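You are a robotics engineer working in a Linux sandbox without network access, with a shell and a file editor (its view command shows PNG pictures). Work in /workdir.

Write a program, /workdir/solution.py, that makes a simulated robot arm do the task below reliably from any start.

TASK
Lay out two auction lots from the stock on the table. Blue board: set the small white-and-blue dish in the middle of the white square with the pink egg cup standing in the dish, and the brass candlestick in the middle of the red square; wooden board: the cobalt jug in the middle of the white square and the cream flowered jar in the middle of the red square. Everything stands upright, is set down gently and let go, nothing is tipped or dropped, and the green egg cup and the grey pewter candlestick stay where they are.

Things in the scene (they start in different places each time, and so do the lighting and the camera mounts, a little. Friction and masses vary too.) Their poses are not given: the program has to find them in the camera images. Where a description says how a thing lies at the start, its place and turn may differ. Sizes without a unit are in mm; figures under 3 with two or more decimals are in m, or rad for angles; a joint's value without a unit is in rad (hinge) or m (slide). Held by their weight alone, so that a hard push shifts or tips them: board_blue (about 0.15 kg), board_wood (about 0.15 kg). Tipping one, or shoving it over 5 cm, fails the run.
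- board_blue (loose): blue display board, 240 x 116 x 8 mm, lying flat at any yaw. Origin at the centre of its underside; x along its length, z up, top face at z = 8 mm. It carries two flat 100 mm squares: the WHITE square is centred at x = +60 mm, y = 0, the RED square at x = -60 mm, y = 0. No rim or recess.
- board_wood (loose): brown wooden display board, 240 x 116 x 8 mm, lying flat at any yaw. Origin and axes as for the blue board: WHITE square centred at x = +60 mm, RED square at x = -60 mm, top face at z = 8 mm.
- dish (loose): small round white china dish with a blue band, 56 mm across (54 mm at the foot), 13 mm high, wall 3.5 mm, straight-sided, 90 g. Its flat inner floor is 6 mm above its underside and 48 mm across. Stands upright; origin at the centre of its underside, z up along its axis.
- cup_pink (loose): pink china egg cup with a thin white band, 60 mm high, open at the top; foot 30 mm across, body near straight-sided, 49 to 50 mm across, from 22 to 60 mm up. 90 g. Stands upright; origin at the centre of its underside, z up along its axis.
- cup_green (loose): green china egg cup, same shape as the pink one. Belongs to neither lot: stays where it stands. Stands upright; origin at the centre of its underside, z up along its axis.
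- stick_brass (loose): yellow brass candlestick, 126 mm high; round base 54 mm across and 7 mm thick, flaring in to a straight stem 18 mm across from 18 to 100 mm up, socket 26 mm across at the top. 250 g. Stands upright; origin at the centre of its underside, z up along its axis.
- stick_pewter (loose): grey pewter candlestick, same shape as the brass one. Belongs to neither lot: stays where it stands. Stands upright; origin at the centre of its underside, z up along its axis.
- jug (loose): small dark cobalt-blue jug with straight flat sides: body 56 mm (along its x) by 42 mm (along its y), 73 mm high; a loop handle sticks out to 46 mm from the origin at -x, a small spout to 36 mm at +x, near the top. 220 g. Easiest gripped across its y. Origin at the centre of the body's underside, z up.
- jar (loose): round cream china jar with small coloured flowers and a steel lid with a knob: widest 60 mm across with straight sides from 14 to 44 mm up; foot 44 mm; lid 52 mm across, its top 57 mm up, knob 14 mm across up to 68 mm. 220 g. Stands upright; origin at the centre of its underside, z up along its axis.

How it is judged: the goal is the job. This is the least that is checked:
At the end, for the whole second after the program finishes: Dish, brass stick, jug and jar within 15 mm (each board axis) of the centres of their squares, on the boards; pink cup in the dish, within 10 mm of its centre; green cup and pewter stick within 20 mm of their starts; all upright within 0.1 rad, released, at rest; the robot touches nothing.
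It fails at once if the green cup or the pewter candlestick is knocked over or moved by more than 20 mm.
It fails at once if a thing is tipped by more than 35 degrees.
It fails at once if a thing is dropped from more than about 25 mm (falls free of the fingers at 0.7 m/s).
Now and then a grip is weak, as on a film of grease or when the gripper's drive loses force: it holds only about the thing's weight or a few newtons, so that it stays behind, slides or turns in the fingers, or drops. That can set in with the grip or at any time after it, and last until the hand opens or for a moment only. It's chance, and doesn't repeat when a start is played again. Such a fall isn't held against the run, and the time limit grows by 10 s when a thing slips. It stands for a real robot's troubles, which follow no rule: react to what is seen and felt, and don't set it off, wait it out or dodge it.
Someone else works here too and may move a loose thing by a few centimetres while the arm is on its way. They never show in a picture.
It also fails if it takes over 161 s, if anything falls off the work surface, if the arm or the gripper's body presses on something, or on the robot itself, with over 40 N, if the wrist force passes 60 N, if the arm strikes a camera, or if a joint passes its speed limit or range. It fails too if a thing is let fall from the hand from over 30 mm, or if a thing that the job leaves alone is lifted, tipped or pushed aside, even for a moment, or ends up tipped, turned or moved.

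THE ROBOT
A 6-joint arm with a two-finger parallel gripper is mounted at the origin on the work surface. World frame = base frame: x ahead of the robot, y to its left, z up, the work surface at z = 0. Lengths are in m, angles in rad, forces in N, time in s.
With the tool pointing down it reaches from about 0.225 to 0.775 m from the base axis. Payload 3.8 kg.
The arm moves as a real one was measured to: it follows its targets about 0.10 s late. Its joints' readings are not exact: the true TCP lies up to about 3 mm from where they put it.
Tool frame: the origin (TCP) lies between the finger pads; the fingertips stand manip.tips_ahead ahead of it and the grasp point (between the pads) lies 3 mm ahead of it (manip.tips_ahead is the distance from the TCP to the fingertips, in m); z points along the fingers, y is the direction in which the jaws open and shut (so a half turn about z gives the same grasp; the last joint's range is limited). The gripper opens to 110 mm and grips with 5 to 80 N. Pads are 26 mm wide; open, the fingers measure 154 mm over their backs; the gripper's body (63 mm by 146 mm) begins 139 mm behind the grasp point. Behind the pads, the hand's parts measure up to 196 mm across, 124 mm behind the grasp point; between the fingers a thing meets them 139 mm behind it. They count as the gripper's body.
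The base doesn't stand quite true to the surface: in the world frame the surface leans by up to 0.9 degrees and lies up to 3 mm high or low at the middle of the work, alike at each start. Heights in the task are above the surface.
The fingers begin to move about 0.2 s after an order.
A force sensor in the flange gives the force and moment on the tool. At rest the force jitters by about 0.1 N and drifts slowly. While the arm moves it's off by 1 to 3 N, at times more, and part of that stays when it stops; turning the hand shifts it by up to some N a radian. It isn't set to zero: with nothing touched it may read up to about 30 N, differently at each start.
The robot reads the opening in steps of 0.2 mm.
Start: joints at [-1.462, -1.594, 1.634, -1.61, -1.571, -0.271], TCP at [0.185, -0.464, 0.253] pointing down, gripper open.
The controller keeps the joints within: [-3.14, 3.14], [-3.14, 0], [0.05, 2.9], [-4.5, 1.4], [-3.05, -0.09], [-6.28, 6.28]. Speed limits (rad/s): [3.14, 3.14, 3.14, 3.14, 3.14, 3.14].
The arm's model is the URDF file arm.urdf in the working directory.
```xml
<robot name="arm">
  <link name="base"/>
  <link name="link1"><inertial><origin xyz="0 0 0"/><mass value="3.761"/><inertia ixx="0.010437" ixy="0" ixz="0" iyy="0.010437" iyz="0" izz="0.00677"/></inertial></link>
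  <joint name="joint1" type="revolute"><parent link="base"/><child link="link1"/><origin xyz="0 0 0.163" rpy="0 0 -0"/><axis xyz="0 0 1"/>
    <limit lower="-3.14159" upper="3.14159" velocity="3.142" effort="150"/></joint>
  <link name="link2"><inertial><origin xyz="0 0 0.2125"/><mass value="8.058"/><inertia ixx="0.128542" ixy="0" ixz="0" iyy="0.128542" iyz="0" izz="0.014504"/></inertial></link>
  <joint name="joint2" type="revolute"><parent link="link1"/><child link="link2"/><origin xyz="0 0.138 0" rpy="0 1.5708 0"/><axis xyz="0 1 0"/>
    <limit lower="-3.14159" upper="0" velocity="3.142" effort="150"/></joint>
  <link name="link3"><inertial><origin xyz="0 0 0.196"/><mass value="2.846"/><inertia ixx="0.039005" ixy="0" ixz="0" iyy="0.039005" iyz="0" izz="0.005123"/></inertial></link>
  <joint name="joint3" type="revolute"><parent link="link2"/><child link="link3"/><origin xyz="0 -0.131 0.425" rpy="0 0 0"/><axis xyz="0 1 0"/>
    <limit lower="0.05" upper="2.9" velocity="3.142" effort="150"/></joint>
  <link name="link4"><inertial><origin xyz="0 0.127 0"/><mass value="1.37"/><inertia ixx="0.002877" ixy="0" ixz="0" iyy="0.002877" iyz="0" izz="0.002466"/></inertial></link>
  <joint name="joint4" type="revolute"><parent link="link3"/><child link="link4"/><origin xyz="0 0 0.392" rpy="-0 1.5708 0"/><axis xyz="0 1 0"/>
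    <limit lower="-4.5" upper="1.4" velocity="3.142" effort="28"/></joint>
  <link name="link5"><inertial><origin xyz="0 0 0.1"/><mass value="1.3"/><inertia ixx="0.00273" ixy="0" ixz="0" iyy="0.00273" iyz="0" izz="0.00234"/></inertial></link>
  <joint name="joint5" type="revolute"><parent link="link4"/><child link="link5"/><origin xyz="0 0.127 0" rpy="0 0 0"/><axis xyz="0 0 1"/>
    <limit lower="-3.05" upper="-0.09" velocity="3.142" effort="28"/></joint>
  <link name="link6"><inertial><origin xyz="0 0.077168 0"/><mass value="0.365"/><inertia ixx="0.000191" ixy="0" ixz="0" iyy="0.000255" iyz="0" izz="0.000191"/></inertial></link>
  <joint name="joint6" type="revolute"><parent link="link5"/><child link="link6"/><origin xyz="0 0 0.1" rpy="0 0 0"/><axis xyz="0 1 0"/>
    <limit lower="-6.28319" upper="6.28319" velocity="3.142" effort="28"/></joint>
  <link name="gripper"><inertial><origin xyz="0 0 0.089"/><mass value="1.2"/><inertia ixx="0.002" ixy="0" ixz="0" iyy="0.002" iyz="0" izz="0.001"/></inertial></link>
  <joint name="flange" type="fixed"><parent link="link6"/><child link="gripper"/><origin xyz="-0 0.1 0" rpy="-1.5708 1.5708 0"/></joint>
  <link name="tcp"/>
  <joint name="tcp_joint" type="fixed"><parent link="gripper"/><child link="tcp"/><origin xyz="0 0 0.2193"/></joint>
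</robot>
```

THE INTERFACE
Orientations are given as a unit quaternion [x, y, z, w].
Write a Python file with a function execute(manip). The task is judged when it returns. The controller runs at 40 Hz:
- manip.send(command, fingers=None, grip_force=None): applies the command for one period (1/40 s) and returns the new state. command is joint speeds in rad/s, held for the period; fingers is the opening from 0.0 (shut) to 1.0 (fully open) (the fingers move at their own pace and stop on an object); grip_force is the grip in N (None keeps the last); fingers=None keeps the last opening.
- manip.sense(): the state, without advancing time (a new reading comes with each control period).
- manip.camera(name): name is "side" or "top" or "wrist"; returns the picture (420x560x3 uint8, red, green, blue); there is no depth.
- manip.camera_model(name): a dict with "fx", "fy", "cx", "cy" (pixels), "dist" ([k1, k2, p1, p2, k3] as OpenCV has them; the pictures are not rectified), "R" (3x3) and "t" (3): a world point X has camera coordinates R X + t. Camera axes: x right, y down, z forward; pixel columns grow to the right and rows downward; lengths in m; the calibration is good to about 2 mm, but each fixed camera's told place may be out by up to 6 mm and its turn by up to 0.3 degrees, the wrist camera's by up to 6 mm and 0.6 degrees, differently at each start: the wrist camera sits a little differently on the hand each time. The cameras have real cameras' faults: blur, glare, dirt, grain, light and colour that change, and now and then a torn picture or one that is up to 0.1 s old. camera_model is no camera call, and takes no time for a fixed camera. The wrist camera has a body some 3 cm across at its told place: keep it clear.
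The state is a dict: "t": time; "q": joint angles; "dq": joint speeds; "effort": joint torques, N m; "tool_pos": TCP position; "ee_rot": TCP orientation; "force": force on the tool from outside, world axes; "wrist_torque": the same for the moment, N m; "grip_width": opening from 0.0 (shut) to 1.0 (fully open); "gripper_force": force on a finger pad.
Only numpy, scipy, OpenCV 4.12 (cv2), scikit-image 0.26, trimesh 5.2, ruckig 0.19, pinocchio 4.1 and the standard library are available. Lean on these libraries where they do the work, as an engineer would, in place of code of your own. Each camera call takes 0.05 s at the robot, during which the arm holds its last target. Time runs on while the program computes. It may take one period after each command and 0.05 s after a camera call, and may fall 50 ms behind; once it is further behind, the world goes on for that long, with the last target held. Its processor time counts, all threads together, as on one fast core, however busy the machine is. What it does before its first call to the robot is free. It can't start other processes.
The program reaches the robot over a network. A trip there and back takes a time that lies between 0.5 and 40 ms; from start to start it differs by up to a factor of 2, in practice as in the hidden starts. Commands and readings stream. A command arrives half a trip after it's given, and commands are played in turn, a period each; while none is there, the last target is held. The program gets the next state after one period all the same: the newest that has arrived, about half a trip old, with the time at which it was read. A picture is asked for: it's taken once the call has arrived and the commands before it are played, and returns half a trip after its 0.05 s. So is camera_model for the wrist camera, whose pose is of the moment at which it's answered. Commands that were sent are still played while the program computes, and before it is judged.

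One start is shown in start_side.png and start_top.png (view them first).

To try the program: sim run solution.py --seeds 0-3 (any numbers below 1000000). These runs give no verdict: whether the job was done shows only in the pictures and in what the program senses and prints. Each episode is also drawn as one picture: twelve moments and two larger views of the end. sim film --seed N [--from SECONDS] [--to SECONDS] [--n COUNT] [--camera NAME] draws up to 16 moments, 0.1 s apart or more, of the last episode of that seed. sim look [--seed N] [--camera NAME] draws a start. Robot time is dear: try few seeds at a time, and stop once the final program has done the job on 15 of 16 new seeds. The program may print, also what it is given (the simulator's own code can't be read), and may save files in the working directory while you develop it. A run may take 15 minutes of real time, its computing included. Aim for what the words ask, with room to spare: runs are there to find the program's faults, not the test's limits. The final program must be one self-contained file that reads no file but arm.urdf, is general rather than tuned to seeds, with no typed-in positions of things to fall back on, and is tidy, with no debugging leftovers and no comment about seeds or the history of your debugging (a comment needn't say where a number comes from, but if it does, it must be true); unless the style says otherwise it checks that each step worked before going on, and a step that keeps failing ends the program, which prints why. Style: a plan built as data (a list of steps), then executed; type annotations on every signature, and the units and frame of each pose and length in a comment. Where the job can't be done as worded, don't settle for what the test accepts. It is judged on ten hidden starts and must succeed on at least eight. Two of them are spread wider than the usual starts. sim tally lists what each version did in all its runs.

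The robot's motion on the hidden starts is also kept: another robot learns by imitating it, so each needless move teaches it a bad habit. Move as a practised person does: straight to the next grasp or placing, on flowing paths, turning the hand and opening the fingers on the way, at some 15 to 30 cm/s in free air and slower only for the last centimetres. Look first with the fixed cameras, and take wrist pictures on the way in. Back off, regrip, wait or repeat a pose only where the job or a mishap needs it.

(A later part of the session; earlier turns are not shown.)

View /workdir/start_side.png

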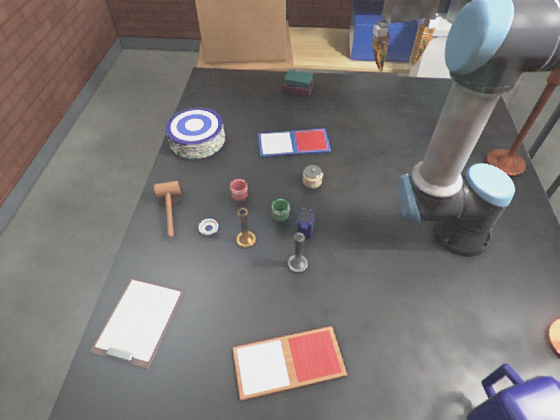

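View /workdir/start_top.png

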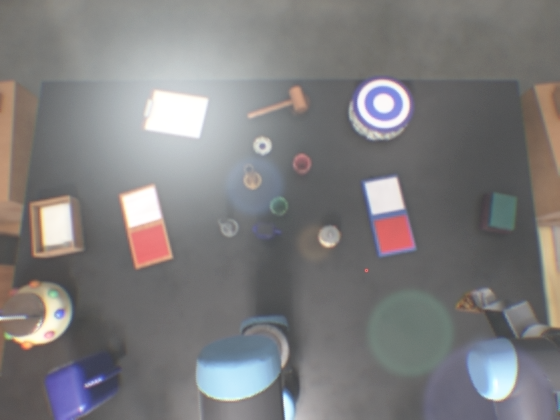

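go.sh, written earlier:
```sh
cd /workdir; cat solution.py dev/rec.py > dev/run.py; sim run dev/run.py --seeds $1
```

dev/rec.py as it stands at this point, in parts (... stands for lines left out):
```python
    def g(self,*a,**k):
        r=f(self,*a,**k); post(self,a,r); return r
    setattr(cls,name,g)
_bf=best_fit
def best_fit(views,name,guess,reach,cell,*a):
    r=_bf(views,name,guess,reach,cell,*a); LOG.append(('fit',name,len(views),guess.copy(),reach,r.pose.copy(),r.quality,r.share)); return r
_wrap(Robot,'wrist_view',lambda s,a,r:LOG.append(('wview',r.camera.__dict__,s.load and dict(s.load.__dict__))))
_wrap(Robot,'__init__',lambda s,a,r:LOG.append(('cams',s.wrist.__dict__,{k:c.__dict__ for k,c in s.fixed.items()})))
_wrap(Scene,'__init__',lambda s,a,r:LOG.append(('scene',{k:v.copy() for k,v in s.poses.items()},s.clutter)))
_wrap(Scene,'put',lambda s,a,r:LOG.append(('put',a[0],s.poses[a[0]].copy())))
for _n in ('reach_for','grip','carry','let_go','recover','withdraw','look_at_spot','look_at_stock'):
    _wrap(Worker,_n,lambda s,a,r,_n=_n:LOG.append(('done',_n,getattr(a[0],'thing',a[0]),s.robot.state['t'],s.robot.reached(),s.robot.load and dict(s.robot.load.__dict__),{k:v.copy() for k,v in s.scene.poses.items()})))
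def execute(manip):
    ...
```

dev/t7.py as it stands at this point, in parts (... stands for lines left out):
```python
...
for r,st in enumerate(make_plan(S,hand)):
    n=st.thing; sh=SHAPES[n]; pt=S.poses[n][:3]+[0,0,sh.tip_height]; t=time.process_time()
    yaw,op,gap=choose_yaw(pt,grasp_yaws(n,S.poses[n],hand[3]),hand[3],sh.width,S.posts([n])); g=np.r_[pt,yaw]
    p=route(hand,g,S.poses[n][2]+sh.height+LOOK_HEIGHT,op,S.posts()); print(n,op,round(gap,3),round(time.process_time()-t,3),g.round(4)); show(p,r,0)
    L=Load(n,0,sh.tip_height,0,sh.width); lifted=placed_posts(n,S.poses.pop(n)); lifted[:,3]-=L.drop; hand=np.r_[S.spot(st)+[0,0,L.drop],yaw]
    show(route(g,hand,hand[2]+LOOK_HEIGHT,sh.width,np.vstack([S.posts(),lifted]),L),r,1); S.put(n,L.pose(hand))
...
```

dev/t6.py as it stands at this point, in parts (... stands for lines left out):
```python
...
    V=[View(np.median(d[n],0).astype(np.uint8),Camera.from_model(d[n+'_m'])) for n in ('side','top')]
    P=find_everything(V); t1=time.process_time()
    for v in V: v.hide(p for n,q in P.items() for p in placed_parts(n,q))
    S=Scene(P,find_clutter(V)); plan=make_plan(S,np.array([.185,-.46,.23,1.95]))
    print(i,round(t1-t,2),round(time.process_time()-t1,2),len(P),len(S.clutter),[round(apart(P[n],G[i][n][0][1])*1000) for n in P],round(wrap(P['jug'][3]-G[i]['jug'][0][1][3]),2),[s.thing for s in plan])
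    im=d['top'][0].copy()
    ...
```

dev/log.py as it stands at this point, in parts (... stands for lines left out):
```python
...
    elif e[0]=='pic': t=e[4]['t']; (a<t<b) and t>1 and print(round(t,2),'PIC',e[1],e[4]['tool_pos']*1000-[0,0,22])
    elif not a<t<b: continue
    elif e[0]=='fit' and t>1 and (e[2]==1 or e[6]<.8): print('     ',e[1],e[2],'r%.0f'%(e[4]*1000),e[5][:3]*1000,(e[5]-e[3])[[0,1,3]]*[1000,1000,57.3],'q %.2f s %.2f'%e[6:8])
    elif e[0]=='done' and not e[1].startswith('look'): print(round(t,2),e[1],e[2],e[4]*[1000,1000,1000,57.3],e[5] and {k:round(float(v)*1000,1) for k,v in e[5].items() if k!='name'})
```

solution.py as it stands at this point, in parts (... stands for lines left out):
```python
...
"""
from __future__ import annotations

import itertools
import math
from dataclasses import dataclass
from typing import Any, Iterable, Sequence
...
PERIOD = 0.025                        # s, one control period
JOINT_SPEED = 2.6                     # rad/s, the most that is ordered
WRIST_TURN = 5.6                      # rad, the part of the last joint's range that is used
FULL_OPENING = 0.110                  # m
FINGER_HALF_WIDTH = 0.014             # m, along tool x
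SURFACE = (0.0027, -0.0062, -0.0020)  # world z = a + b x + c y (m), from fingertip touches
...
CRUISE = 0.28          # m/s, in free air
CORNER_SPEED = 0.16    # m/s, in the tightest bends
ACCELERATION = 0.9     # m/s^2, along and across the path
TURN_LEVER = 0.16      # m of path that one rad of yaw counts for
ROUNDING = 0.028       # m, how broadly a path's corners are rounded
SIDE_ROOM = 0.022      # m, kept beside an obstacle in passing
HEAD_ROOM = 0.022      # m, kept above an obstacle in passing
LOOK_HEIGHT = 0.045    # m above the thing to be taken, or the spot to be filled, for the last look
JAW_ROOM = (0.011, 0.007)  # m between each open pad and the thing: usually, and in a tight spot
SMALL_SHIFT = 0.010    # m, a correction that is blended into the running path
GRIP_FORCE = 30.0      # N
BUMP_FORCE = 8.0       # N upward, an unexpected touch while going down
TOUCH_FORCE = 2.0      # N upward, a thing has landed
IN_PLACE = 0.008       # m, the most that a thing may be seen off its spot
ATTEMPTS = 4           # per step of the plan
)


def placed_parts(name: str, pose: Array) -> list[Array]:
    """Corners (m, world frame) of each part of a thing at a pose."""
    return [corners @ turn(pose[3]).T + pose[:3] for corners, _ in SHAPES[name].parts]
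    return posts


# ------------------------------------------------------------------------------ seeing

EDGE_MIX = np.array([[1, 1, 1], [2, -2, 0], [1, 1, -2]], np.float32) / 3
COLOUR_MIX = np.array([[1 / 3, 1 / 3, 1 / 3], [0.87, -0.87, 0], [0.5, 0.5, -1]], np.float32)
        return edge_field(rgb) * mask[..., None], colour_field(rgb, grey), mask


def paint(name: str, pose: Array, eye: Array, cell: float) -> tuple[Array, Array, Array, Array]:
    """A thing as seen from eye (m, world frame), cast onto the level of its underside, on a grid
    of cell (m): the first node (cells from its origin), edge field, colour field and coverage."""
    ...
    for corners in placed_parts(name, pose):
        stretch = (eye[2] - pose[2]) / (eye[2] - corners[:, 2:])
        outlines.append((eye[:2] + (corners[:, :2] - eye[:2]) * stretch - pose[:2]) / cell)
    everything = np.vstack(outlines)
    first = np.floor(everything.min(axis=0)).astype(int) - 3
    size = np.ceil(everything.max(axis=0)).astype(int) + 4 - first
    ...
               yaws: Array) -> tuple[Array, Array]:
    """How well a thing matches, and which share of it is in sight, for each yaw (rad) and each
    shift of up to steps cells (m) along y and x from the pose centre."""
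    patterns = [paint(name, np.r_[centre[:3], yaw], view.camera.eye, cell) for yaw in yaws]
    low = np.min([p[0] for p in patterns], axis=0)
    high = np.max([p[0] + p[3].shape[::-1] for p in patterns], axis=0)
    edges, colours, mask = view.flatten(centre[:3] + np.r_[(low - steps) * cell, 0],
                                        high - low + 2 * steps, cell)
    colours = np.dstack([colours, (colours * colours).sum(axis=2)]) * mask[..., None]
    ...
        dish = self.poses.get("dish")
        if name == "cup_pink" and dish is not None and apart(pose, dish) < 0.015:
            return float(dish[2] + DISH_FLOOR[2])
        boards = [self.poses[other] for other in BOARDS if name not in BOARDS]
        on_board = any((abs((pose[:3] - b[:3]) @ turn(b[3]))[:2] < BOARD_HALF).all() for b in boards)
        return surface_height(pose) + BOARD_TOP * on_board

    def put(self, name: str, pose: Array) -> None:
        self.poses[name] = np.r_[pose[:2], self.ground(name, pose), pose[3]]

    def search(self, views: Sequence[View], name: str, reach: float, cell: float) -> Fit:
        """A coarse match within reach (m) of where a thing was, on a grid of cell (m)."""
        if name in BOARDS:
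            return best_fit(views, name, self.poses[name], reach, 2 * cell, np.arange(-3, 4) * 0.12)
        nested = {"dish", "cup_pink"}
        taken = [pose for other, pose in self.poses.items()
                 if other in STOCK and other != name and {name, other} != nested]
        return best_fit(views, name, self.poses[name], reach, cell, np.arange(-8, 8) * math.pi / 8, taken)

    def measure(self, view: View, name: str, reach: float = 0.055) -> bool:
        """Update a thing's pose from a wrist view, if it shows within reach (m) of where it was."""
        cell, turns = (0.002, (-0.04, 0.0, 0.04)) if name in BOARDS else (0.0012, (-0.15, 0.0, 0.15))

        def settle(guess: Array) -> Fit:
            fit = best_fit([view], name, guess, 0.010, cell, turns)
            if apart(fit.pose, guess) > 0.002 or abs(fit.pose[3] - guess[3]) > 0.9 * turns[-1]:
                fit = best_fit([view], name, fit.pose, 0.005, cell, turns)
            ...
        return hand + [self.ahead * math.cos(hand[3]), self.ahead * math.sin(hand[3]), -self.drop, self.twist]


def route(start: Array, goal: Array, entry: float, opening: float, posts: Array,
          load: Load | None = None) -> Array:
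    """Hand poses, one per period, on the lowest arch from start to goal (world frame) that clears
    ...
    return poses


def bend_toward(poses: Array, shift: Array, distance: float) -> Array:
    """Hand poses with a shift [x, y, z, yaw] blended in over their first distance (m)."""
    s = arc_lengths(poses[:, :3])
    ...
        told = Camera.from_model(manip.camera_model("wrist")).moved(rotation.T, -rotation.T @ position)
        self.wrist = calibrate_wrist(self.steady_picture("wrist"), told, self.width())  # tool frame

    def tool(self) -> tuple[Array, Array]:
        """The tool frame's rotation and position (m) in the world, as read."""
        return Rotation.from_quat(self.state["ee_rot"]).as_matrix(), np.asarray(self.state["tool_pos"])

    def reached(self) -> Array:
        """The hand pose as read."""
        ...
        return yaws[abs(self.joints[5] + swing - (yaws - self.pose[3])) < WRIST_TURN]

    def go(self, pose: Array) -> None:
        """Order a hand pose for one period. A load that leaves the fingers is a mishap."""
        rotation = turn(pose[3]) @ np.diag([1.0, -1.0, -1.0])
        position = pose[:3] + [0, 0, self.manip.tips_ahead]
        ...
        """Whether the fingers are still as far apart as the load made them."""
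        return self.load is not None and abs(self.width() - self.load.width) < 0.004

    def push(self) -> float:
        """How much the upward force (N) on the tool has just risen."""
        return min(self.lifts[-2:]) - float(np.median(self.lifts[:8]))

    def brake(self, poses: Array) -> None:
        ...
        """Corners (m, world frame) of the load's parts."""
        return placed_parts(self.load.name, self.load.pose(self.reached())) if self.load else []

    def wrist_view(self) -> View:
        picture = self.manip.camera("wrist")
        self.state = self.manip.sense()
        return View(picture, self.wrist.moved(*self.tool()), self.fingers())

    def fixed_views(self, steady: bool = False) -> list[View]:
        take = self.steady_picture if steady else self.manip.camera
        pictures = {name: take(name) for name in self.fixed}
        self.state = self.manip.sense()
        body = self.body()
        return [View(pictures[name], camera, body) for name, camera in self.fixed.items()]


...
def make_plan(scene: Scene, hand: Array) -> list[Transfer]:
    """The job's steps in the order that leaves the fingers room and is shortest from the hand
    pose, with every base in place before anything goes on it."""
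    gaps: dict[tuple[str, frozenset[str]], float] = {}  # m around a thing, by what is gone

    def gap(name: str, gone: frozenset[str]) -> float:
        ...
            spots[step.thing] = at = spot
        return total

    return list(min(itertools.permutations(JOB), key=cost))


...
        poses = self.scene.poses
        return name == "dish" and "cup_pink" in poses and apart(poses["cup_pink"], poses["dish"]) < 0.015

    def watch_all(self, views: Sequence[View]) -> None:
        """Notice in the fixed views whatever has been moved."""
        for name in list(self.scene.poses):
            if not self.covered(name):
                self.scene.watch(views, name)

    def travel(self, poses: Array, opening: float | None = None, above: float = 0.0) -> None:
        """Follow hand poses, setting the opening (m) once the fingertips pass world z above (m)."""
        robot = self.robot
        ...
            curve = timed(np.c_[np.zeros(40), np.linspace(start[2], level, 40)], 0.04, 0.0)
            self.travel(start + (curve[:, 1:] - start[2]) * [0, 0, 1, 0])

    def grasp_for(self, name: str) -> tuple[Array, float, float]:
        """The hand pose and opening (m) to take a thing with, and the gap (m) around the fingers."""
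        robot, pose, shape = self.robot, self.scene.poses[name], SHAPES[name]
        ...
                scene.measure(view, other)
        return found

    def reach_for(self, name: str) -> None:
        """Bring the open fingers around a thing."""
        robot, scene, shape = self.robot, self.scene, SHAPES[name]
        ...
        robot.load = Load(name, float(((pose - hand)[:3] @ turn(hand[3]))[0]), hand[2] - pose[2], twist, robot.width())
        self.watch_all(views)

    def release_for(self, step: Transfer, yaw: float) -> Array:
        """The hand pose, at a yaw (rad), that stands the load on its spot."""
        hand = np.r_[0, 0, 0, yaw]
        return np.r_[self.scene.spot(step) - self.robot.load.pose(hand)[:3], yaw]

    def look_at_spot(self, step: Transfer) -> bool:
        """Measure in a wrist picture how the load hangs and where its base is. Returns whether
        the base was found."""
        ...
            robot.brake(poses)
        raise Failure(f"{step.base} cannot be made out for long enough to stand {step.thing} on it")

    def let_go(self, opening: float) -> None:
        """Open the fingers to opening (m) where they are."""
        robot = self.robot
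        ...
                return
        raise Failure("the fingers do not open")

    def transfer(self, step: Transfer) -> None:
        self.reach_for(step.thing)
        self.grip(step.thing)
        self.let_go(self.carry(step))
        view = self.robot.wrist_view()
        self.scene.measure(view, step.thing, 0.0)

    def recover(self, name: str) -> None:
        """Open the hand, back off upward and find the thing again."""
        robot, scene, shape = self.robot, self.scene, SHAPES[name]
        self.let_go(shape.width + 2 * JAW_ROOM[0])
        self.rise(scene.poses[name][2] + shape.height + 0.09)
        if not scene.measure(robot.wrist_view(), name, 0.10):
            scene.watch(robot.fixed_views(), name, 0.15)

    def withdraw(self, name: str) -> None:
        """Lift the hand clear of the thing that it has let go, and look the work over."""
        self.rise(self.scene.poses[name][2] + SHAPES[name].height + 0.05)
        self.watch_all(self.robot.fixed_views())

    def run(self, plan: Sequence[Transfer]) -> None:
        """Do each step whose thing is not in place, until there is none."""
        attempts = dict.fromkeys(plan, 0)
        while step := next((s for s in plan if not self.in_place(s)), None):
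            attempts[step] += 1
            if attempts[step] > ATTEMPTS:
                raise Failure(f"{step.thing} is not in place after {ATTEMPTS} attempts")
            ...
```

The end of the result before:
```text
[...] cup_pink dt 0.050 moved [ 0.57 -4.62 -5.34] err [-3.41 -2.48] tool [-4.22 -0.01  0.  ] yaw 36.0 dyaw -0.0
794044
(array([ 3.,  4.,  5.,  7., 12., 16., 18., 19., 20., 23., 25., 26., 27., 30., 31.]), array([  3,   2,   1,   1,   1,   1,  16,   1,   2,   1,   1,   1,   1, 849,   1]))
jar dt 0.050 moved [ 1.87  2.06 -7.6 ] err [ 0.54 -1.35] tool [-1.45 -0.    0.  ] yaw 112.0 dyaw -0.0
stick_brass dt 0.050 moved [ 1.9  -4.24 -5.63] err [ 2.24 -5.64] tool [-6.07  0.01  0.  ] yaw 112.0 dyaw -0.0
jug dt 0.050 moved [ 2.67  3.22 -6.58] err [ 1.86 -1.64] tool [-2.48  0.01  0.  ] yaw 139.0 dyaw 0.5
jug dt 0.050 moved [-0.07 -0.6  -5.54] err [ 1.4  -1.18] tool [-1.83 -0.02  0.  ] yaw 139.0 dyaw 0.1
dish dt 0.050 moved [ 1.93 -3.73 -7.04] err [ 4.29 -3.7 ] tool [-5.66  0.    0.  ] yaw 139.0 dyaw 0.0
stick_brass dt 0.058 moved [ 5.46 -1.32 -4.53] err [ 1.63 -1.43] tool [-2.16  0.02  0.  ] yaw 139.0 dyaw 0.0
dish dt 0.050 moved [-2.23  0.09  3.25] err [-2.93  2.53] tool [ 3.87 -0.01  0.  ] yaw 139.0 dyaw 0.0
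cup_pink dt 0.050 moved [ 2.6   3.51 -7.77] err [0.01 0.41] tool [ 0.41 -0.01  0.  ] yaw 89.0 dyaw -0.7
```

```bash
cd /workdir; python - <<'E'
s=open('solution.py').read()
def rep(a,b):
    global s
    assert s.count(a)==1,(s.count(a),a); s=s.replace(a,b)
def between(a,b,new):
    global s
    i=s.index(a); j=s.index(b,i); s=s[:i]+new+s[j:]

# ---- matching on the level of the thing's middle
between('def paint(','    everything = np.vstack','''def paint(name: str, pose: Array, eye: Array, level: float, cell: float) -> tuple[Array, Array, Array, Array]:
    """A thing as seen from eye (m, world frame), cast onto a grid of cell (m) at world z level
    (m): the first node (in cells from its axis), edge field, colour field and coverage."""
    outlines = []
    for corners in placed_parts(name, pose):
        stretch = (eye[2] - level) / (eye[2] - corners[:, 2:])
        outlines.append((eye[:2] + (corners[:, :2] - eye[:2]) * stretch - pose[:2]) / cell)
''')
rep('''    patterns = [paint(name, np.r_[centre[:3], yaw], view.camera.eye, cell) for yaw in yaws]''','''    level = centre[2] + 0.6 * SHAPES[name].height  # where a shifted pattern is truest to the thing
    patterns = [paint(name, np.r_[centre[:3], yaw], view.camera.eye, level, cell) for yaw in yaws]''')
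rep('''view.flatten(centre[:3] + np.r_[(low - steps) * cell, 0],''','''view.flatten(np.r_[centre[:2] + (low - steps) * cell, level],''')

# ---- riders
between('    def put(self','    def search(','''    def put(self, name: str, pose: Array) -> None:
        """Take note of a thing's pose. What stands on a board goes with it."""
        if name in BOARDS:
            old = self.poses[name]
            for rider, at in self.poses.items():
                if rider in STOCK and beyond_board(at, old) < 0:
                    shifted = pose[:3] + turn(pose[3] - old[3]) @ (at - old)[:3]
                    self.poses[rider] = np.r_[shifted[:2], at[2], at[3] + pose[3] - old[3]]
        self.poses[name] = np.r_[pose[:2], self.ground(name, pose), pose[3]]

    def can_stand(self, name: str, pose: Array) -> bool:
        """Whether a thing could be set down at a pose, clear of other things and board edges."""
        radius = SHAPES[name].radius
        posts = self.posts(BOARDS)
        return bool((np.hypot(*(posts[:, :2] - pose[:2]).T) - posts[:, 2]).min() > radius + 0.012
                    and all(abs(beyond_board(pose, self.poses[b])) > min(radius, 0.03) for b in BOARDS))

''')
rep('''        boards = [self.poses[other] for other in BOARDS if name not in BOARDS]
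        on_board = any((abs((pose[:3] - b[:3]) @ turn(b[3]))[:2] < BOARD_HALF).all() for b in boards)
''','''        on_board = name in STOCK and any(beyond_board(pose, self.poses[b]) < 0 for b in BOARDS)
''')
rep('''# ------------------------------------------------------------------------------ seeing
''','''def beyond_board(pose: Array, board_pose: Array) -> float:
    """How far (m) a pose lies outside a board's outline; negative on the board."""
    return float((abs((pose - board_pose)[:3] @ turn(board_pose[3]))[:2] - BOARD_HALF).max())


# ------------------------------------------------------------------------------ seeing
''')

# ---- routes
between('def route(','def bend_toward','''def track(start: Array, goal: Array, bows: Sequence[float]) -> tuple[Array, Array]:
    """Runs (m) and the hand poses at them along a level curve from start to goal, whose two inner
    Bezier points stand bows (m) to the left of the straight line."""
    change = (goal - start) * [1, 1, 0, 1]
    left = np.array([-change[1], change[0], 0, 0]) / max(apart(start, goal), 1e-6)
    u = np.linspace(0, 1, max(int(np.linalg.norm(change * [1, 1, 0, TURN_LEVER]) / 0.003), 3))[:, None]
    hands = start + u * change + 3 * u * (1 - u) * ((1 - u) * bows[0] + u * bows[1]) * left
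    return arc_lengths(hands * [1, 1, 0, TURN_LEVER]) + 1e-4 * u[:, 0], hands


def clearance(runs: Array, hands: Array, level: float, opening: float, posts: Array,
              load: Load | None) -> Array:
    """The least world z (m) of the fingertips at each hand pose of a track, for fingers opening
    (m) apart that go no lower than world z level (m)."""
    low, high = hands[:, :2].min(axis=0) - 0.13, hands[:, :2].max(axis=0) + 0.13
    posts = posts[((posts[:, :2] > low) & (posts[:, :2] < high)).all(axis=1)]
    hazards = [(finger_gaps(hands, opening, posts, level), posts[:, 3])]
    floor = np.full(len(runs), level)
    if load:
        own = placed_posts(load.name, load.pose(np.zeros(4)))
        cos, sin = np.cos(hands[:, 3:]), np.sin(hands[:, 3:])
        for x, y, radius, _ in own:
            centres = np.hypot(hands[:, :1] + x * cos - y * sin - posts[:, 0],
                               hands[:, 1:2] + x * sin + y * cos - posts[:, 1])
            hazards.append((centres - posts[:, 2] - radius, posts[:, 3] + load.drop))
        floor = np.maximum(floor, load.drop + BOARD_TOP + HEAD_ROOM)
    for gaps, tops in hazards:
        # What is close at the start but is being left behind is not in the way.
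        room = np.minimum(SIDE_ROOM, np.maximum(gaps[0] - 0.001, 0) + 0.3 * runs[:, None])
        clear = np.where(gaps < room, tops + np.minimum(HEAD_ROOM, 2 * runs[:, None]), -1.0)
        floor = np.maximum(floor, clear.max(axis=1, initial=-1.0))
    return floor


def route(start: Array, goal: Array, entry: float, opening: float, posts: Array,
          load: Load | None = None) -> Array:
    """Hand poses, one per period, on the lowest arch from start to goal (world frame) that clears
    the posts with the fingers opening (m) apart. It comes straight down from world z entry (m).
    A load is swung round what is in its way where that is hardly longer than lifting it over."""
    bows = [(0.0, 0.0)]
    if load and apart(start, goal) > 0.15:
        bows += [(side * a, side * b) for side in (-1, 1)
                 for a, b in ((0.05, 0.05), (0.1, 0.0), (0.1, 0.1), (0.18, 0.05), (0.18, 0.14))]
    best = (math.inf,)
    for bow in bows:
        runs, hands = track(start, goal, bow)
        reach = np.hypot(hands[:, 0], hands[:, 1])
        if any(bow) and (reach.min() < REACH[0] or reach.max() > REACH[1] or runs[-1] > best[0]):
            continue
        floor = clearance(runs, hands, min(start[2], goal[2]), opening, posts, load)
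        floor[0], floor[-2:] = max(floor[0], start[2]), np.maximum(floor[-2:], entry)
        cost = runs[-1] + 3 * (floor.max() - entry)
        if cost < best[0]:
            best = cost, runs, hands, floor
    _, runs, hands, floor = best
    curve = arch(start[2], goal[2], runs, floor)
    curve = timed(curve, LANDING_SPEED, 0.005) if load else timed(curve, 0.04, 0.0)
    poses = np.column_stack([np.interp(curve[:, 0], runs, axis) for axis in hands.T])
    poses[:, 2] = curve[:, 1]
    return poses


def vertical(start: Array, level: float, last_speed: float = 0.04, last: float = 0.0) -> Array:
    """Hand poses, one per period, straight up or down from start to world z level (m). The last
    stretch, last (m) long, is taken at last_speed (m/s)."""
    if abs(level - start[2]) < 0.001:
        return start[None]
    heights = timed(np.c_[np.zeros(40), np.linspace(start[2], level, 40)], last_speed, last)[:, 1:]
    return start + (heights - start[2]) * [0, 0, 1, 0]


def arrival(poses: Array, within: float, below: float) -> int:
    """How many hand poses of a route are run before the hand is within a horizontal distance (m)
    of its end and, if it comes from higher up, below a world z (m)."""
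    there = (np.hypot(*(poses[:, :2] - poses[-1, :2]).T) < within) & (poses[:, 2] < below)
    return int(np.flatnonzero(~there).max(initial=-1)) + 1


''')
rep('''FULL_OPENING = 0.110 ''','''REACH = (0.26, 0.76)                  # m from the base axis, for a detour
EXPOSURE = 0.05                       # s, from a picture's moment to the state read after it
FULL_OPENING = 0.110 ''')
rep('''TURN_LEVER = 0.16 ''','''LANDING_SPEED = 0.015  # m/s, when a thing is set down
TURN_LEVER = 0.16 ''')
between('LOOK_HEIGHT =','JAW_ROOM','''PICK_ENTRY = 0.055     # m above a thing's top, from where the hand comes straight down
PLACE_ENTRY = 0.035    # m above its spot, from where a thing comes straight down
''')
rep("TOUCH_FORCE = 2.0 ","TOUCH_FORCE = 3.0 ")
rep("GRIP_FORCE = 30.0 ","GRIP_FORCE = 25.0 ")

# ---- robot
rep('''    def tool(self) -> tuple[Array, Array]:
        """The tool frame's rotation and position (m) in the world, as read."""
        return Rotation.from_quat(self.state["ee_rot"]).as_matrix(), np.asarray(self.state["tool_pos"])
''','''    def tool(self) -> tuple[Array, Array]:
        """The tool frame's rotation and position (m) in the world, as read."""
        return Rotation.from_quat(self.state["ee_rot"]).as_matrix(), np.asarray(self.state["tool_pos"])
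''')
rep('''one period. A load that leaves the fingers is a mishap."""''','''one period."""''')
rep('''    def push(self)''','''    def gripping_firmly(self) -> bool:
        """Whether the pads press as ordered, and the load has not crept toward the soft tips."""
        return (self.load is not None and self.state["gripper_force"] > 0.8 * GRIP_FORCE
                and abs(self.width() - self.load.width) < 0.0011)

    def push(self)''')
rep("return min(self.lifts[-2:]) - float","return self.lifts[-1] - float")
between('    def wrist_view(','    def fixed_views','''    def wrist_view(self) -> View:
        """A wrist picture. The state is set to that of the picture's moment."""
        before = self.manip.sense()
        picture = self.manip.camera("wrist")
        after = self.manip.sense()
        share = max(0.0, 1 - EXPOSURE / max(after["t"] - before["t"], EXPOSURE))
        position = np.asarray(before["tool_pos"]) * (1 - share) + np.asarray(after["tool_pos"]) * share
        self.state = {**before, "tool_pos": position}
        return View(picture, self.wrist.moved(*self.tool()), self.fingers())

''')

# ---- plan
between('    gaps: dict[tuple','    return list(min(itertools','''    spots = {step.thing: scene.spot(step) for step in JOB if step.base in BOARDS}
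    spots.update({step.thing: spots[step.base] for step in JOB if step.base in STOCK})

    @functools.cache
    def trouble(name: str, gone: frozenset[str]) -> float:
        """The path length (m) worth spending to avoid taking a thing while only these are gone."""
        pose, shape, posts = scene.poses[name], SHAPES[name], scene.posts(gone | {name})
        gap = elbow_room(pose[:3] + [0, 0, shape.tip_height], grasp_yaws(name, pose, 0.0),
                         shape.width + 2 * JAW_ROOM[0], posts).max()
        line = np.linspace(pose[:2], spots[name][:2], 20)[1:]
        crossed = np.linalg.norm(line[:, None] - posts[:, :2], axis=2).min(axis=0) < posts[:, 2] + 0.045
        return 50 * max(0.015 - gap, 0) + 3 * posts[crossed, 3].max(initial=0.0)

    def cost(order: Sequence[Transfer]) -> float:
        gone, at, total = frozenset[str](), hand, 0.0
        for step in order:
            if step.base in STOCK and step.base not in gone:
                return math.inf
            total += apart(at, scene.poses[step.thing]) + trouble(step.thing, gone)
            gone, at = gone | {step.thing}, spots[step.thing]
        return total

''')
rep("import itertools\n","import functools\nimport itertools\n")

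between('    def travel(self','    def grasp_for','''    def travel(self, poses: Array, count: int | None = None) -> Array:
        """Follow the first count of some hand poses, minding the load. Returns the rest."""
        robot = self.robot
        for index, pose in enumerate(poses[:count]):
            robot.go(pose)
            if robot.load is None or robot.gripping_firmly():
                continue
            stop = poses[min(index + 3, len(poses) - 1)]
            if not robot.holding():
                robot.brake(poses[index + 1:])
                raise Mishap("it slipped from the fingers")
            if apart(stop, poses[-1]) > 0.03 and self.scene.can_stand(robot.load.name, robot.load.pose(stop)):
                robot.brake(poses[index + 1:])
                self.set_down()
                raise Mishap("the grip weakened, so it was set down to be gripped anew")
        return poses[len(poses[:count]):]

    def descend(self, poses: Array, gentle_below: float) -> bool:
        """Follow hand poses downward until something is touched; below world z gentle_below (m)
        a light touch counts. Returns whether there was one."""
        robot = self.robot
        for pose in poses:
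            robot.go(pose)
            if robot.push() > (TOUCH_FORCE if robot.reached()[2] < gentle_below else BUMP_FORCE):
                robot.stop_here()
                return True
            if robot.load and not robot.holding():
                robot.stop_here()
                raise Mishap("it slipped from the fingers")
        return False

    def land(self, poses: Array) -> None:
        """Follow hand poses that end where the load should stand, and on until it is felt to. A
        weak grip lets the fingers slide down the standing load instead."""
        further = poses[-1] - np.arange(1, 20)[:, None] * [0, 0, LANDING_SPEED * PERIOD, 0]
        self.descend(np.vstack([poses, further]), poses[-1, 2] + 0.012)

    def set_down(self) -> None:
        """Stand the load where it is."""
        robot, load = self.robot, self.robot.load
        self.check_load(robot.wrist_view())
        level = self.scene.ground(load.name, load.pose(robot.pose)) + load.drop - 0.003
        self.land(vertical(robot.pose, min(level, robot.pose[2]), LANDING_SPEED, 0.006))

''')
between('    def reach_for(','    def release_for','''    def around(self, name: str) -> bool:
        """Whether the open fingers already stand on either side of a thing."""
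        hand, pose, shape = self.robot.pose, self.scene.poses[name], SHAPES[name]
        square = shape.is_round or abs(wrap(pose[3] - hand[3], math.pi)) < 0.15
        return square and apart(hand, pose) < 0.005 and hand[2] < pose[2] + shape.height

    def reach_for(self, name: str) -> Array:
        """Bring the open fingers above a thing. Returns the hand poses down to the grasp."""
        robot, scene, shape = self.robot, self.scene, SHAPES[name]
        if self.around(name):
            return vertical(robot.pose, scene.poses[name][2] + shape.tip_height)
        for _ in range(ATTEMPTS):
            goal, opening, _ = self.grasp_for(name)
            entry = scene.poses[name][2] + shape.height + PICK_ENTRY
            poses = route(robot.pose, goal, entry, max(opening, robot.opening), scene.posts())
            count = arrival(poses, 0.002, entry + 0.05)
            away = min(int(np.searchsorted(arc_lengths(poses[:, :2]), 0.005)), count // 2)
            poses = self.travel(poses, away)
            robot.opening = opening
            poses = self.travel(poses, count - away)
            found = self.look_at_stock(name)
            pose = scene.poses[name]
            shift = np.r_[pose[:3] + [0, 0, shape.tip_height] - goal[:3],
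                          0.0 if shape.is_round else wrap(pose[3] - goal[3], math.pi)]
            aim = goal + shift
            gap = elbow_room(aim[:3], aim[3:], opening, scene.posts([name]))[0]
            roomy = gap > min(0.004, self.grasp_for(name)[2] - 0.002)
            if found and roomy and apart(aim, goal) < SMALL_SHIFT and abs(shift[3]) < 0.35:
                return bend_toward(poses, shift, 0.035)
            robot.brake(poses)
            if not found:
                scene.watch(robot.fixed_views(), name, 0.12)
        raise Mishap("it cannot be made out standing upright")

    def grip(self, name: str, poses: Array) -> None:
        """Go down the hand poses and close gently on a thing, using the moment to look around."""
        robot, scene, shape = self.robot, self.scene, SHAPES[name]
        # The fingers answer late, so their closing is ordered during the last few periods.
        closing = np.linspace(robot.opening, shape.width - 0.004, 7)[1:]
        touched = self.descend(poses[:-4], -1.0)
        if touched and robot.pose[2] > poses[-1, 2] + 0.005:
            raise Mishap("the fingers met something on the way down")
        last = [] if touched else list(poses[-4:])
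        for opening in (*closing, 0.0):
            robot.opening = opening
            robot.go(last.pop(0) if last else robot.pose)
        self.watch_all(robot.fixed_views(), name)
        for _ in range(20):
            robot.go(robot.pose)
            if robot.state["gripper_force"] > 0.9 * GRIP_FORCE:
                break
        else:
            raise Mishap("the fingers found no firm hold")
        scene.measure(robot.wrist_view(), name, 0.0)
        robot.go(robot.pose)
        if abs(robot.width() - shape.width) > 0.009:
            raise Mishap(f"the fingers closed to {robot.width() * 1000:.0f} mm")
        pose, hand = scene.poses.pop(name), robot.reached()
        twist = 0.0 if shape.is_round else round((pose[3] - hand[3]) / math.pi) * math.pi
        ahead = float(((pose - hand)[:3] @ turn(hand[3]))[0])
        robot.load = Load(name, ahead, hand[2] - pose[2], twist, robot.width())

''')
rep('''    def watch_all(self, views: Sequence[View]) -> None:
        """Notice in the fixed views whatever has been moved."""
        for name in list(self.scene.poses):
            if not self.covered(name):''','''    def watch_all(self, views: Sequence[View], but: str = "") -> None:
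        """Notice in the fixed views whatever has been moved."""
        for name in list(self.scene.poses):
            if name != but and not self.covered(name):''')
between('    def look_at_spot(','    def let_go','''    def check_load(self, view: View) -> None:
        """Notice in a wrist view whether the load has slid down in the fingers."""
        load, hand = self.robot.load, self.robot.reached()
        sight = (hand[:3] - view.camera.eye) @ turn(hand[3])  # m: ahead, sideways, up
        fit = best_fit([view], load.name, load.pose(hand), 0.016, 0.0012)
        # Having slid, it shows nearer to the camera's side than it was gripped.
        nearer = -((fit.pose - load.pose(hand))[:3] @ turn(hand[3]))[0]
        depth = -sight[2] + load.drop - 0.6 * SHAPES[load.name].height
        slide = float(depth * nearer / (sight[0] + load.ahead - nearer))
        if fit.quality > 0.5 and slide > 0.006:
            load.drop += slide

    def look_at_spot(self, step: Transfer, reach: float) -> bool:
        """Measure in a wrist picture how the load hangs and where its base is, up to reach (m)
        from where it was. Returns whether the board was found."""
        view = self.robot.wrist_view()
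        self.check_load(view)
        view.hide(self.robot.carried())
        found = self.scene.measure(view, board_of(step), reach)
        if step.base in STOCK and reach > 0:
            self.scene.measure(view, step.base, reach)
        return found

    def release_yaws(self, step: Transfer) -> Array:
        """The hand yaws (rad) at which the load may be set down. A small base is approached with
        the camera leading or at the side, so that the load does not hide it."""
        hand, spot = self.robot.pose, self.scene.spot(step)
        yaws = self.robot.allowed(hand[3] + np.linspace(-math.pi / 2, math.pi / 2, 37), spot)
        leading = np.cos(yaws - math.atan2(spot[1] - hand[1], spot[0] - hand[0])) < 0.1
        return yaws[leading] if step.base in STOCK and apart(hand, spot) > 0.1 and leading.any() else yaws

    def carry(self, step: Transfer) -> float:
        """Carry the load to its spot and land it. Returns the opening (m) to let go with."""
        robot, scene, load = self.robot, self.scene, self.robot.load
        lifted = placed_posts(load.name, load.pose(robot.pose))
        lifted[:, 3] -= load.drop + HEAD_ROOM  # the fingers are to clear it, should it stay behind
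        press = np.array([0, 0, 0.003, 0])     # m, the route ends this far below the landing
        for attempt in range(ATTEMPTS):
            point = self.release_for(step, robot.pose[3])[:3]
            yaw, opening, _ = choose_yaw(point, self.release_yaws(step), robot.pose[3], load.width, scene.posts())
            goal = self.release_for(step, yaw)
            poses = route(robot.pose, goal - press, goal[2] + PLACE_ENTRY, load.width,
                          np.vstack([scene.posts(), lifted]), load)
            poses = self.travel(poses, arrival(poses, 0.025, goal[2] + 0.11))
            found = self.look_at_spot(step, 0.055)
            aim = self.release_for(step, yaw)
            if (found or attempt > 0) and np.linalg.norm(aim - goal) < SMALL_SHIFT:
                poses = bend_toward(poses, aim - goal, 0.045)
                poses = self.travel(poses, arrival(poses, 0.002, aim[2] + 0.03))
                count = arrival(poses, 0.002, aim[2] + 0.010)
                if not self.descend(poses[:count], -1.0):
                    self.look_at_spot(step, 0.0)
                    self.land(bend_toward(poses[count:], self.release_for(step, yaw) - aim, 0.008))
                return opening
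            robot.brake(poses)
            if not found:
                self.watch_all(robot.fixed_views())
        self.set_down()
        raise Mishap(f"{step.base} is seen in ever new places")

''')
between('    def transfer(self','    def run(','''    def transfer(self, step: Transfer) -> None:
        """Take a thing, stand it on its spot, and see where it has come to stand."""
        self.grip(step.thing, self.reach_for(step.thing))
        self.let_go(self.carry(step))
        view, scene = self.robot.wrist_view(), self.scene
        scene.measure(view, board_of(step), 0.0)
        scene.measure(view, step.thing, 0.0)

    def recover(self, name: str) -> None:
        """Open the hand and find the thing again, backing off upward unless it is right there."""
        robot, scene, shape = self.robot, self.scene, SHAPES[name]
        self.let_go(shape.width + 2 * JAW_ROOM[0])
        if scene.measure(robot.wrist_view(), name, 0.06):
            return
        self.travel(vertical(robot.pose, max(robot.pose[2], scene.poses[name][2] + shape.height + 0.09)))
        if not scene.measure(robot.wrist_view(), name, 0.10):
            scene.watch(robot.fixed_views(), name, 0.15)

    def withdraw(self, name: str) -> None:
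        """Lift the hand clear of the thing that it has let go, and look the work over."""
        hand = self.robot.pose
        self.travel(vertical(hand, max(hand[2], self.scene.poses[name][2] + SHAPES[name].height + 0.05)))
        self.watch_all(self.robot.fixed_views())

''')
rep('''def placed_parts(''','''def board_of(step: Transfer) -> str:
    """The board on which a step's lot is laid out."""
    return next((below.base for below in JOB if below.thing == step.base), step.base)


def placed_parts(''')
open('solution.py','w').write(s)
r=open('dev/rec.py').read()
r=r.replace("r.quality,r.share)); return r","r.quality,r.share,[v._id for v in views],cell,a)); return r")
r=r.replace("_bf=best_fit","""_bf=best_fit
_vi=View.__init__
def _init(s,p,c,h=()):
    _vi(s,p,c,h); s._id=len(LOG); LOG.append(('view',p,c.__dict__,s.open))
View.__init__=_init""")
r=r.replace("'withdraw',","'withdraw','check_load',")
open('dev/rec.py','w').write(r)
E
sed -i 's/LOOK_HEIGHT,op/PICK_ENTRY,op/; s/LOOK_HEIGHT/PLACE_ENTRY/' dev/t7.py; sed -i 's/find_clutter(V)/find_clutter(V,[P[n] for n in STOCK])/' dev/t6.py; sed -i "s/not e\[1\].startswith('look')/not e[1].startswith(('look','check'))/" dev/log.py; OMP_NUM_THREADS=1 python dev/t6.py | cut -c1-70 | head -32;  OMP_NUM_THREADS=1 python dev/t7.py | tail -3; sh dev/go.sh 2-5
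```

```text
0 1.26 0.02 9 165 [1, 2, 1, 2, 1, 1, 351, 4, 1] 3.11 ['stick_brass', '
1 1.19 0.02 9 169 [1, 1, 2, 1, 2, 1, 232, 4, 1] -0.21 ['jug', 'dish', 
2 1.22 0.02 9 144 [1, 0, 1, 1, 1, 1, 1, 0, 1] 0.04 ['jar', 'dish', 'st
3 1.23 0.02 9 200 [1, 1, 1, 0, 1, 1, 1, 1, 1] -0.26 ['jar', 'dish', 'j
4 1.25 0.02 9 161 [3, 1, 0, 2, 1, 0, 199, 4, 2] 0.04 ['stick_brass', '
5 1.32 0.02 9 163 [2, 2, 1, 1, 1, 1, 1, 1, 1] 0.0 ['jug', 'stick_brass
6 1.21 0.02 9 164 [2, 1, 0, 0, 2, 1, 1, 2, 1] 0.15 ['jug', 'stick_bras
7 1.2 0.02 9 206 [1, 2, 1, 1, 2, 1, 2, 1, 1] -0.06 ['dish', 'cup_pink'
8 1.24 0.02 9 192 [2, 1, 1, 1, 1, 1, 1, 1, 1] 0.22 ['stick_brass', 'di
9 1.24 0.02 9 156 [0, 2, 1, 1, 1, 1, 1, 1, 1] -0.05 ['jar', 'jug', 'di
10 1.24 0.02 9 156 [1, 2, 1, 1, 1, 0, 2, 0, 1] -0.06 ['jug', 'dish', '
11 1.26 0.02 9 130 [2, 2, 1, 1, 1, 2, 1, 3, 0] 0.07 ['jar', 'jug', 'di
12 1.27 0.02 9 162 [2, 2, 1, 1, 2, 1, 1, 4, 2] -0.15 ['jar', 'stick_br
13 1.32 0.02 9 190 [2, 2, 1, 0, 0, 1, 1, 2, 1] -0.13 ['stick_brass', '
14 1.34 0.02 9 136 [2, 2, 2, 1, 1, 1, 1, 2, 1] 2.75 ['dish', 'jug', 'j
15 1.33 0.02 9 215 [2, 1, 1, 1, 1, 1, 1, 1, 1] -0.26 ['stick_brass', '
16 1.29 0.02 9 152 [0, 2, 0, 1, 0, 1, 0, 1, 1] 0.26 ['dish', 'stick_br
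17 1.29 0.02 9 163 [2, 1, 1, 1, 1, 0, 1, 0, 1] 0.01 ['dish', 'jug', 's
18 1.24 0.02 9 175 [1, 1, 1, 1, 2, 2, 1, 2, 0] 0.22 ['jar', 'dish', 'c
19 1.25 0.02 9 186 [3, 1, 2, 1, 1, 1, 1, 1, 0] 2.88 ['stick_brass', 'j
20 1.26 0.02 9 170 [2, 1, 1, 1, 1, 0, 1, 4, 0] -0.39 ['dish', 'jar', '
21 1.3 0.02 9 182 [2, 1, 2, 1, 1, 1, 2, 0, 2] 0.07 ['stick_brass', 'di
22 1.23 0.02 9 206 [1, 1, 1, 1, 1, 2, 1, 2, 1] 0.23 ['jar', 'jug', 'di
23 1.28 0.02 9 200 [1, 1, 1, 0, 2, 1, 2, 3, 1] 3.01 ['jar', 'jug', 'di
24 1.22 0.02 9 208 [2, 1, 1, 1, 1, 1, 1, 0, 2] 0.0 ['jug', 'stick_bras
25 1.29 0.02 9 144 [2, 3, 1, 3, 0, 2, 1, 3, 0] 0.06 ['jug', 'stick_bra
26 1.37 0.02 9 151 [3, 1, 1, 1, 1, 1, 1, 3, 1] -0.17 ['jug', 'jar', 'd
27 1.39 0.03 9 229 [1, 2, 2, 2, 2, 0, 0, 0, 2] 0.03 ['jug', 'dish', 's
28 1.39 0.02 9 158 [2, 2, 1, 2, 1, 1, 1, 1, 1] -0.09 ['jug', 'stick_br
29 1.42 0.02 9 197 [1, 1, 1, 1, 0, 1, 1, 2, 2] 3.01 ['stick_brass', 'd
30 1.38 0.02 9 177 [2, 1, 1, 2, 1, 1, 0, 4, 1] 0.2 ['stick_brass', 'di
31 1.6 0.02 9 157 [1, 2, 1, 2, 2, 0, 0, 1, 1] 0.03 ['jar', 'jug', 'dis
cup_pink 0.07200000000000001 0.067 0.002 [ 0.6199 -0.0755  0.024   1.6019]
2.975 0.28 1.17 [ 0.6199 -0.0755  0.024   1.6019]
2.775 0.28 1.16 [ 0.4921 -0.3791  0.0394  1.6019]
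seed 2: stopped at 40.04 s: the program stopped with an error, or used up its computing time (40.04 s, 2.6 s of it while the program computed)
  peaks (forces smoothed over 0.04 s; joint_speed as a share of its limit): {'wrist_N': 7.94, 'joint_speed': 0.38}; upsets: ['dish was moved 19 mm at 3.5 s']
  printed:
    Traceback (most recent call last):
      File "/workdir/dev/run.py", line 1268, in execute
        tag=str(_tm.time_ns())[-11:-5]; _pk.dump(LOG,open(f'/workdir/data/r_{tag}.pkl','wb')); print('log',tag)
                                        ~~~~~~~~^^^^^^^^^^^^^^^^^^^^^^^^^^^^^^^^^^^^^^^^^^^^^
    OSError: [Errno 27] File too large
    jar: the grip weakened, so it was set down to be gripped anew
    Both lots are laid out. Seen off their spots (mm): jar 0.8, dish 0.8, stick_brass 0.5, jug 1.4, cup_pink 0.4
seed 3: stopped at 37.73 s: the program stopped with an error, or used up its computing time (37.73 s, 2.34 s of it while the program computed)
  peaks (forces smoothed over 0.04 s; joint_speed as a share of its limit): {'wrist_N': 11.61, 'joint_speed': 0.27}; upsets: ['dish was moved 25 mm at 3.9 s']
  printed:
    Traceback (most recent call last):
      File "/workdir/dev/run.py", line 1268, in execute
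        tag=str(_tm.time_ns())[-11:-5]; _pk.dump(LOG,open(f'/workdir/data/r_{tag}.pkl','wb')); print('log',tag)
                                        ~~~~~~~~^^^^^^^^^^^^^^^^^^^^^^^^^^^^^^^^^^^^^^^^^^^^^
    OSError: [Errno 27] File too large
    Both lots are laid out. Seen off their spots (mm): jar 1.1, dish 2.3, jug 1.4, cup_pink 0.6, stick_brass 0.9
seed 4: stopped at 42.84 s: the program stopped with an error, or used up its computing time (42.84 s, 2.84 s of it while the program computed)
  peaks (forces smoothed over 0.04 s; joint_speed as a share of its limit): {'wrist_N': 9.26, 'joint_speed': 0.56}
  printed:
    Traceback (most recent call last):
      File "/workdir/dev/run.py", line 1268, in execute
        tag=str(_tm.time_ns())[-11:-5]; _pk.dump(LOG,open(f'/workdir/data/r_{tag}.pkl','wb')); print('log',tag)
                                        ~~~~~~~~^^^^^^^^^^^^^^^^^^^^^^^^^^^^^^^^^^^^^^^^^^^^^
    OSError: [Errno 27] File too large
    Both lots are laid out. Seen off their spots (mm): stick_brass 0.3, dish 4.0, jar 5.0, cup_pink 0.5, jug 1.6
seed 5: stopped at 42.12 s: the program stopped with an error, or used up its computing time (42.12 s, 2.62 s of it while the program computed)
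  peaks (forces smoothed over 0.04 s; joint_speed as a share of its limit): {'wrist_N': 7.44, 'joint_speed': 0.3}
  printed:
    Traceback (most recent call last):
      File "/workdir/dev/run.py", line 1268, in execute
        tag=str(_tm.time_ns())[-11:-5]; _pk.dump(LOG,open(f'/workdir/data/r_{tag}.pkl','wb')); print('log',tag)
                                        ~~~~~~~~^^^^^^^^^^^^^^^^^^^^^^^^^^^^^^^^^^^^^^^^^^^^^
    OSError: [Errno 27] File too large
    dish: the grip weakened, so it was set down to be gripped anew
    cup_pink: the grip weakened, so it was set down to be gripped anew
    Both lots are laid out. Seen off their spots (mm): jug 0.7, stick_brass 0.5, dish 0.2, cup_pink 0.5, jar 0.1
seed 2 drawn, picture: /workdir/pics/film_45_2.png
seed 3 drawn, picture: /workdir/pics/film_45_3.png
seed 4 drawn, picture: /workdir/pics/film_45_4.png
seed 5 drawn, picture: /workdir/pics/film_45_5.png
4 run
```

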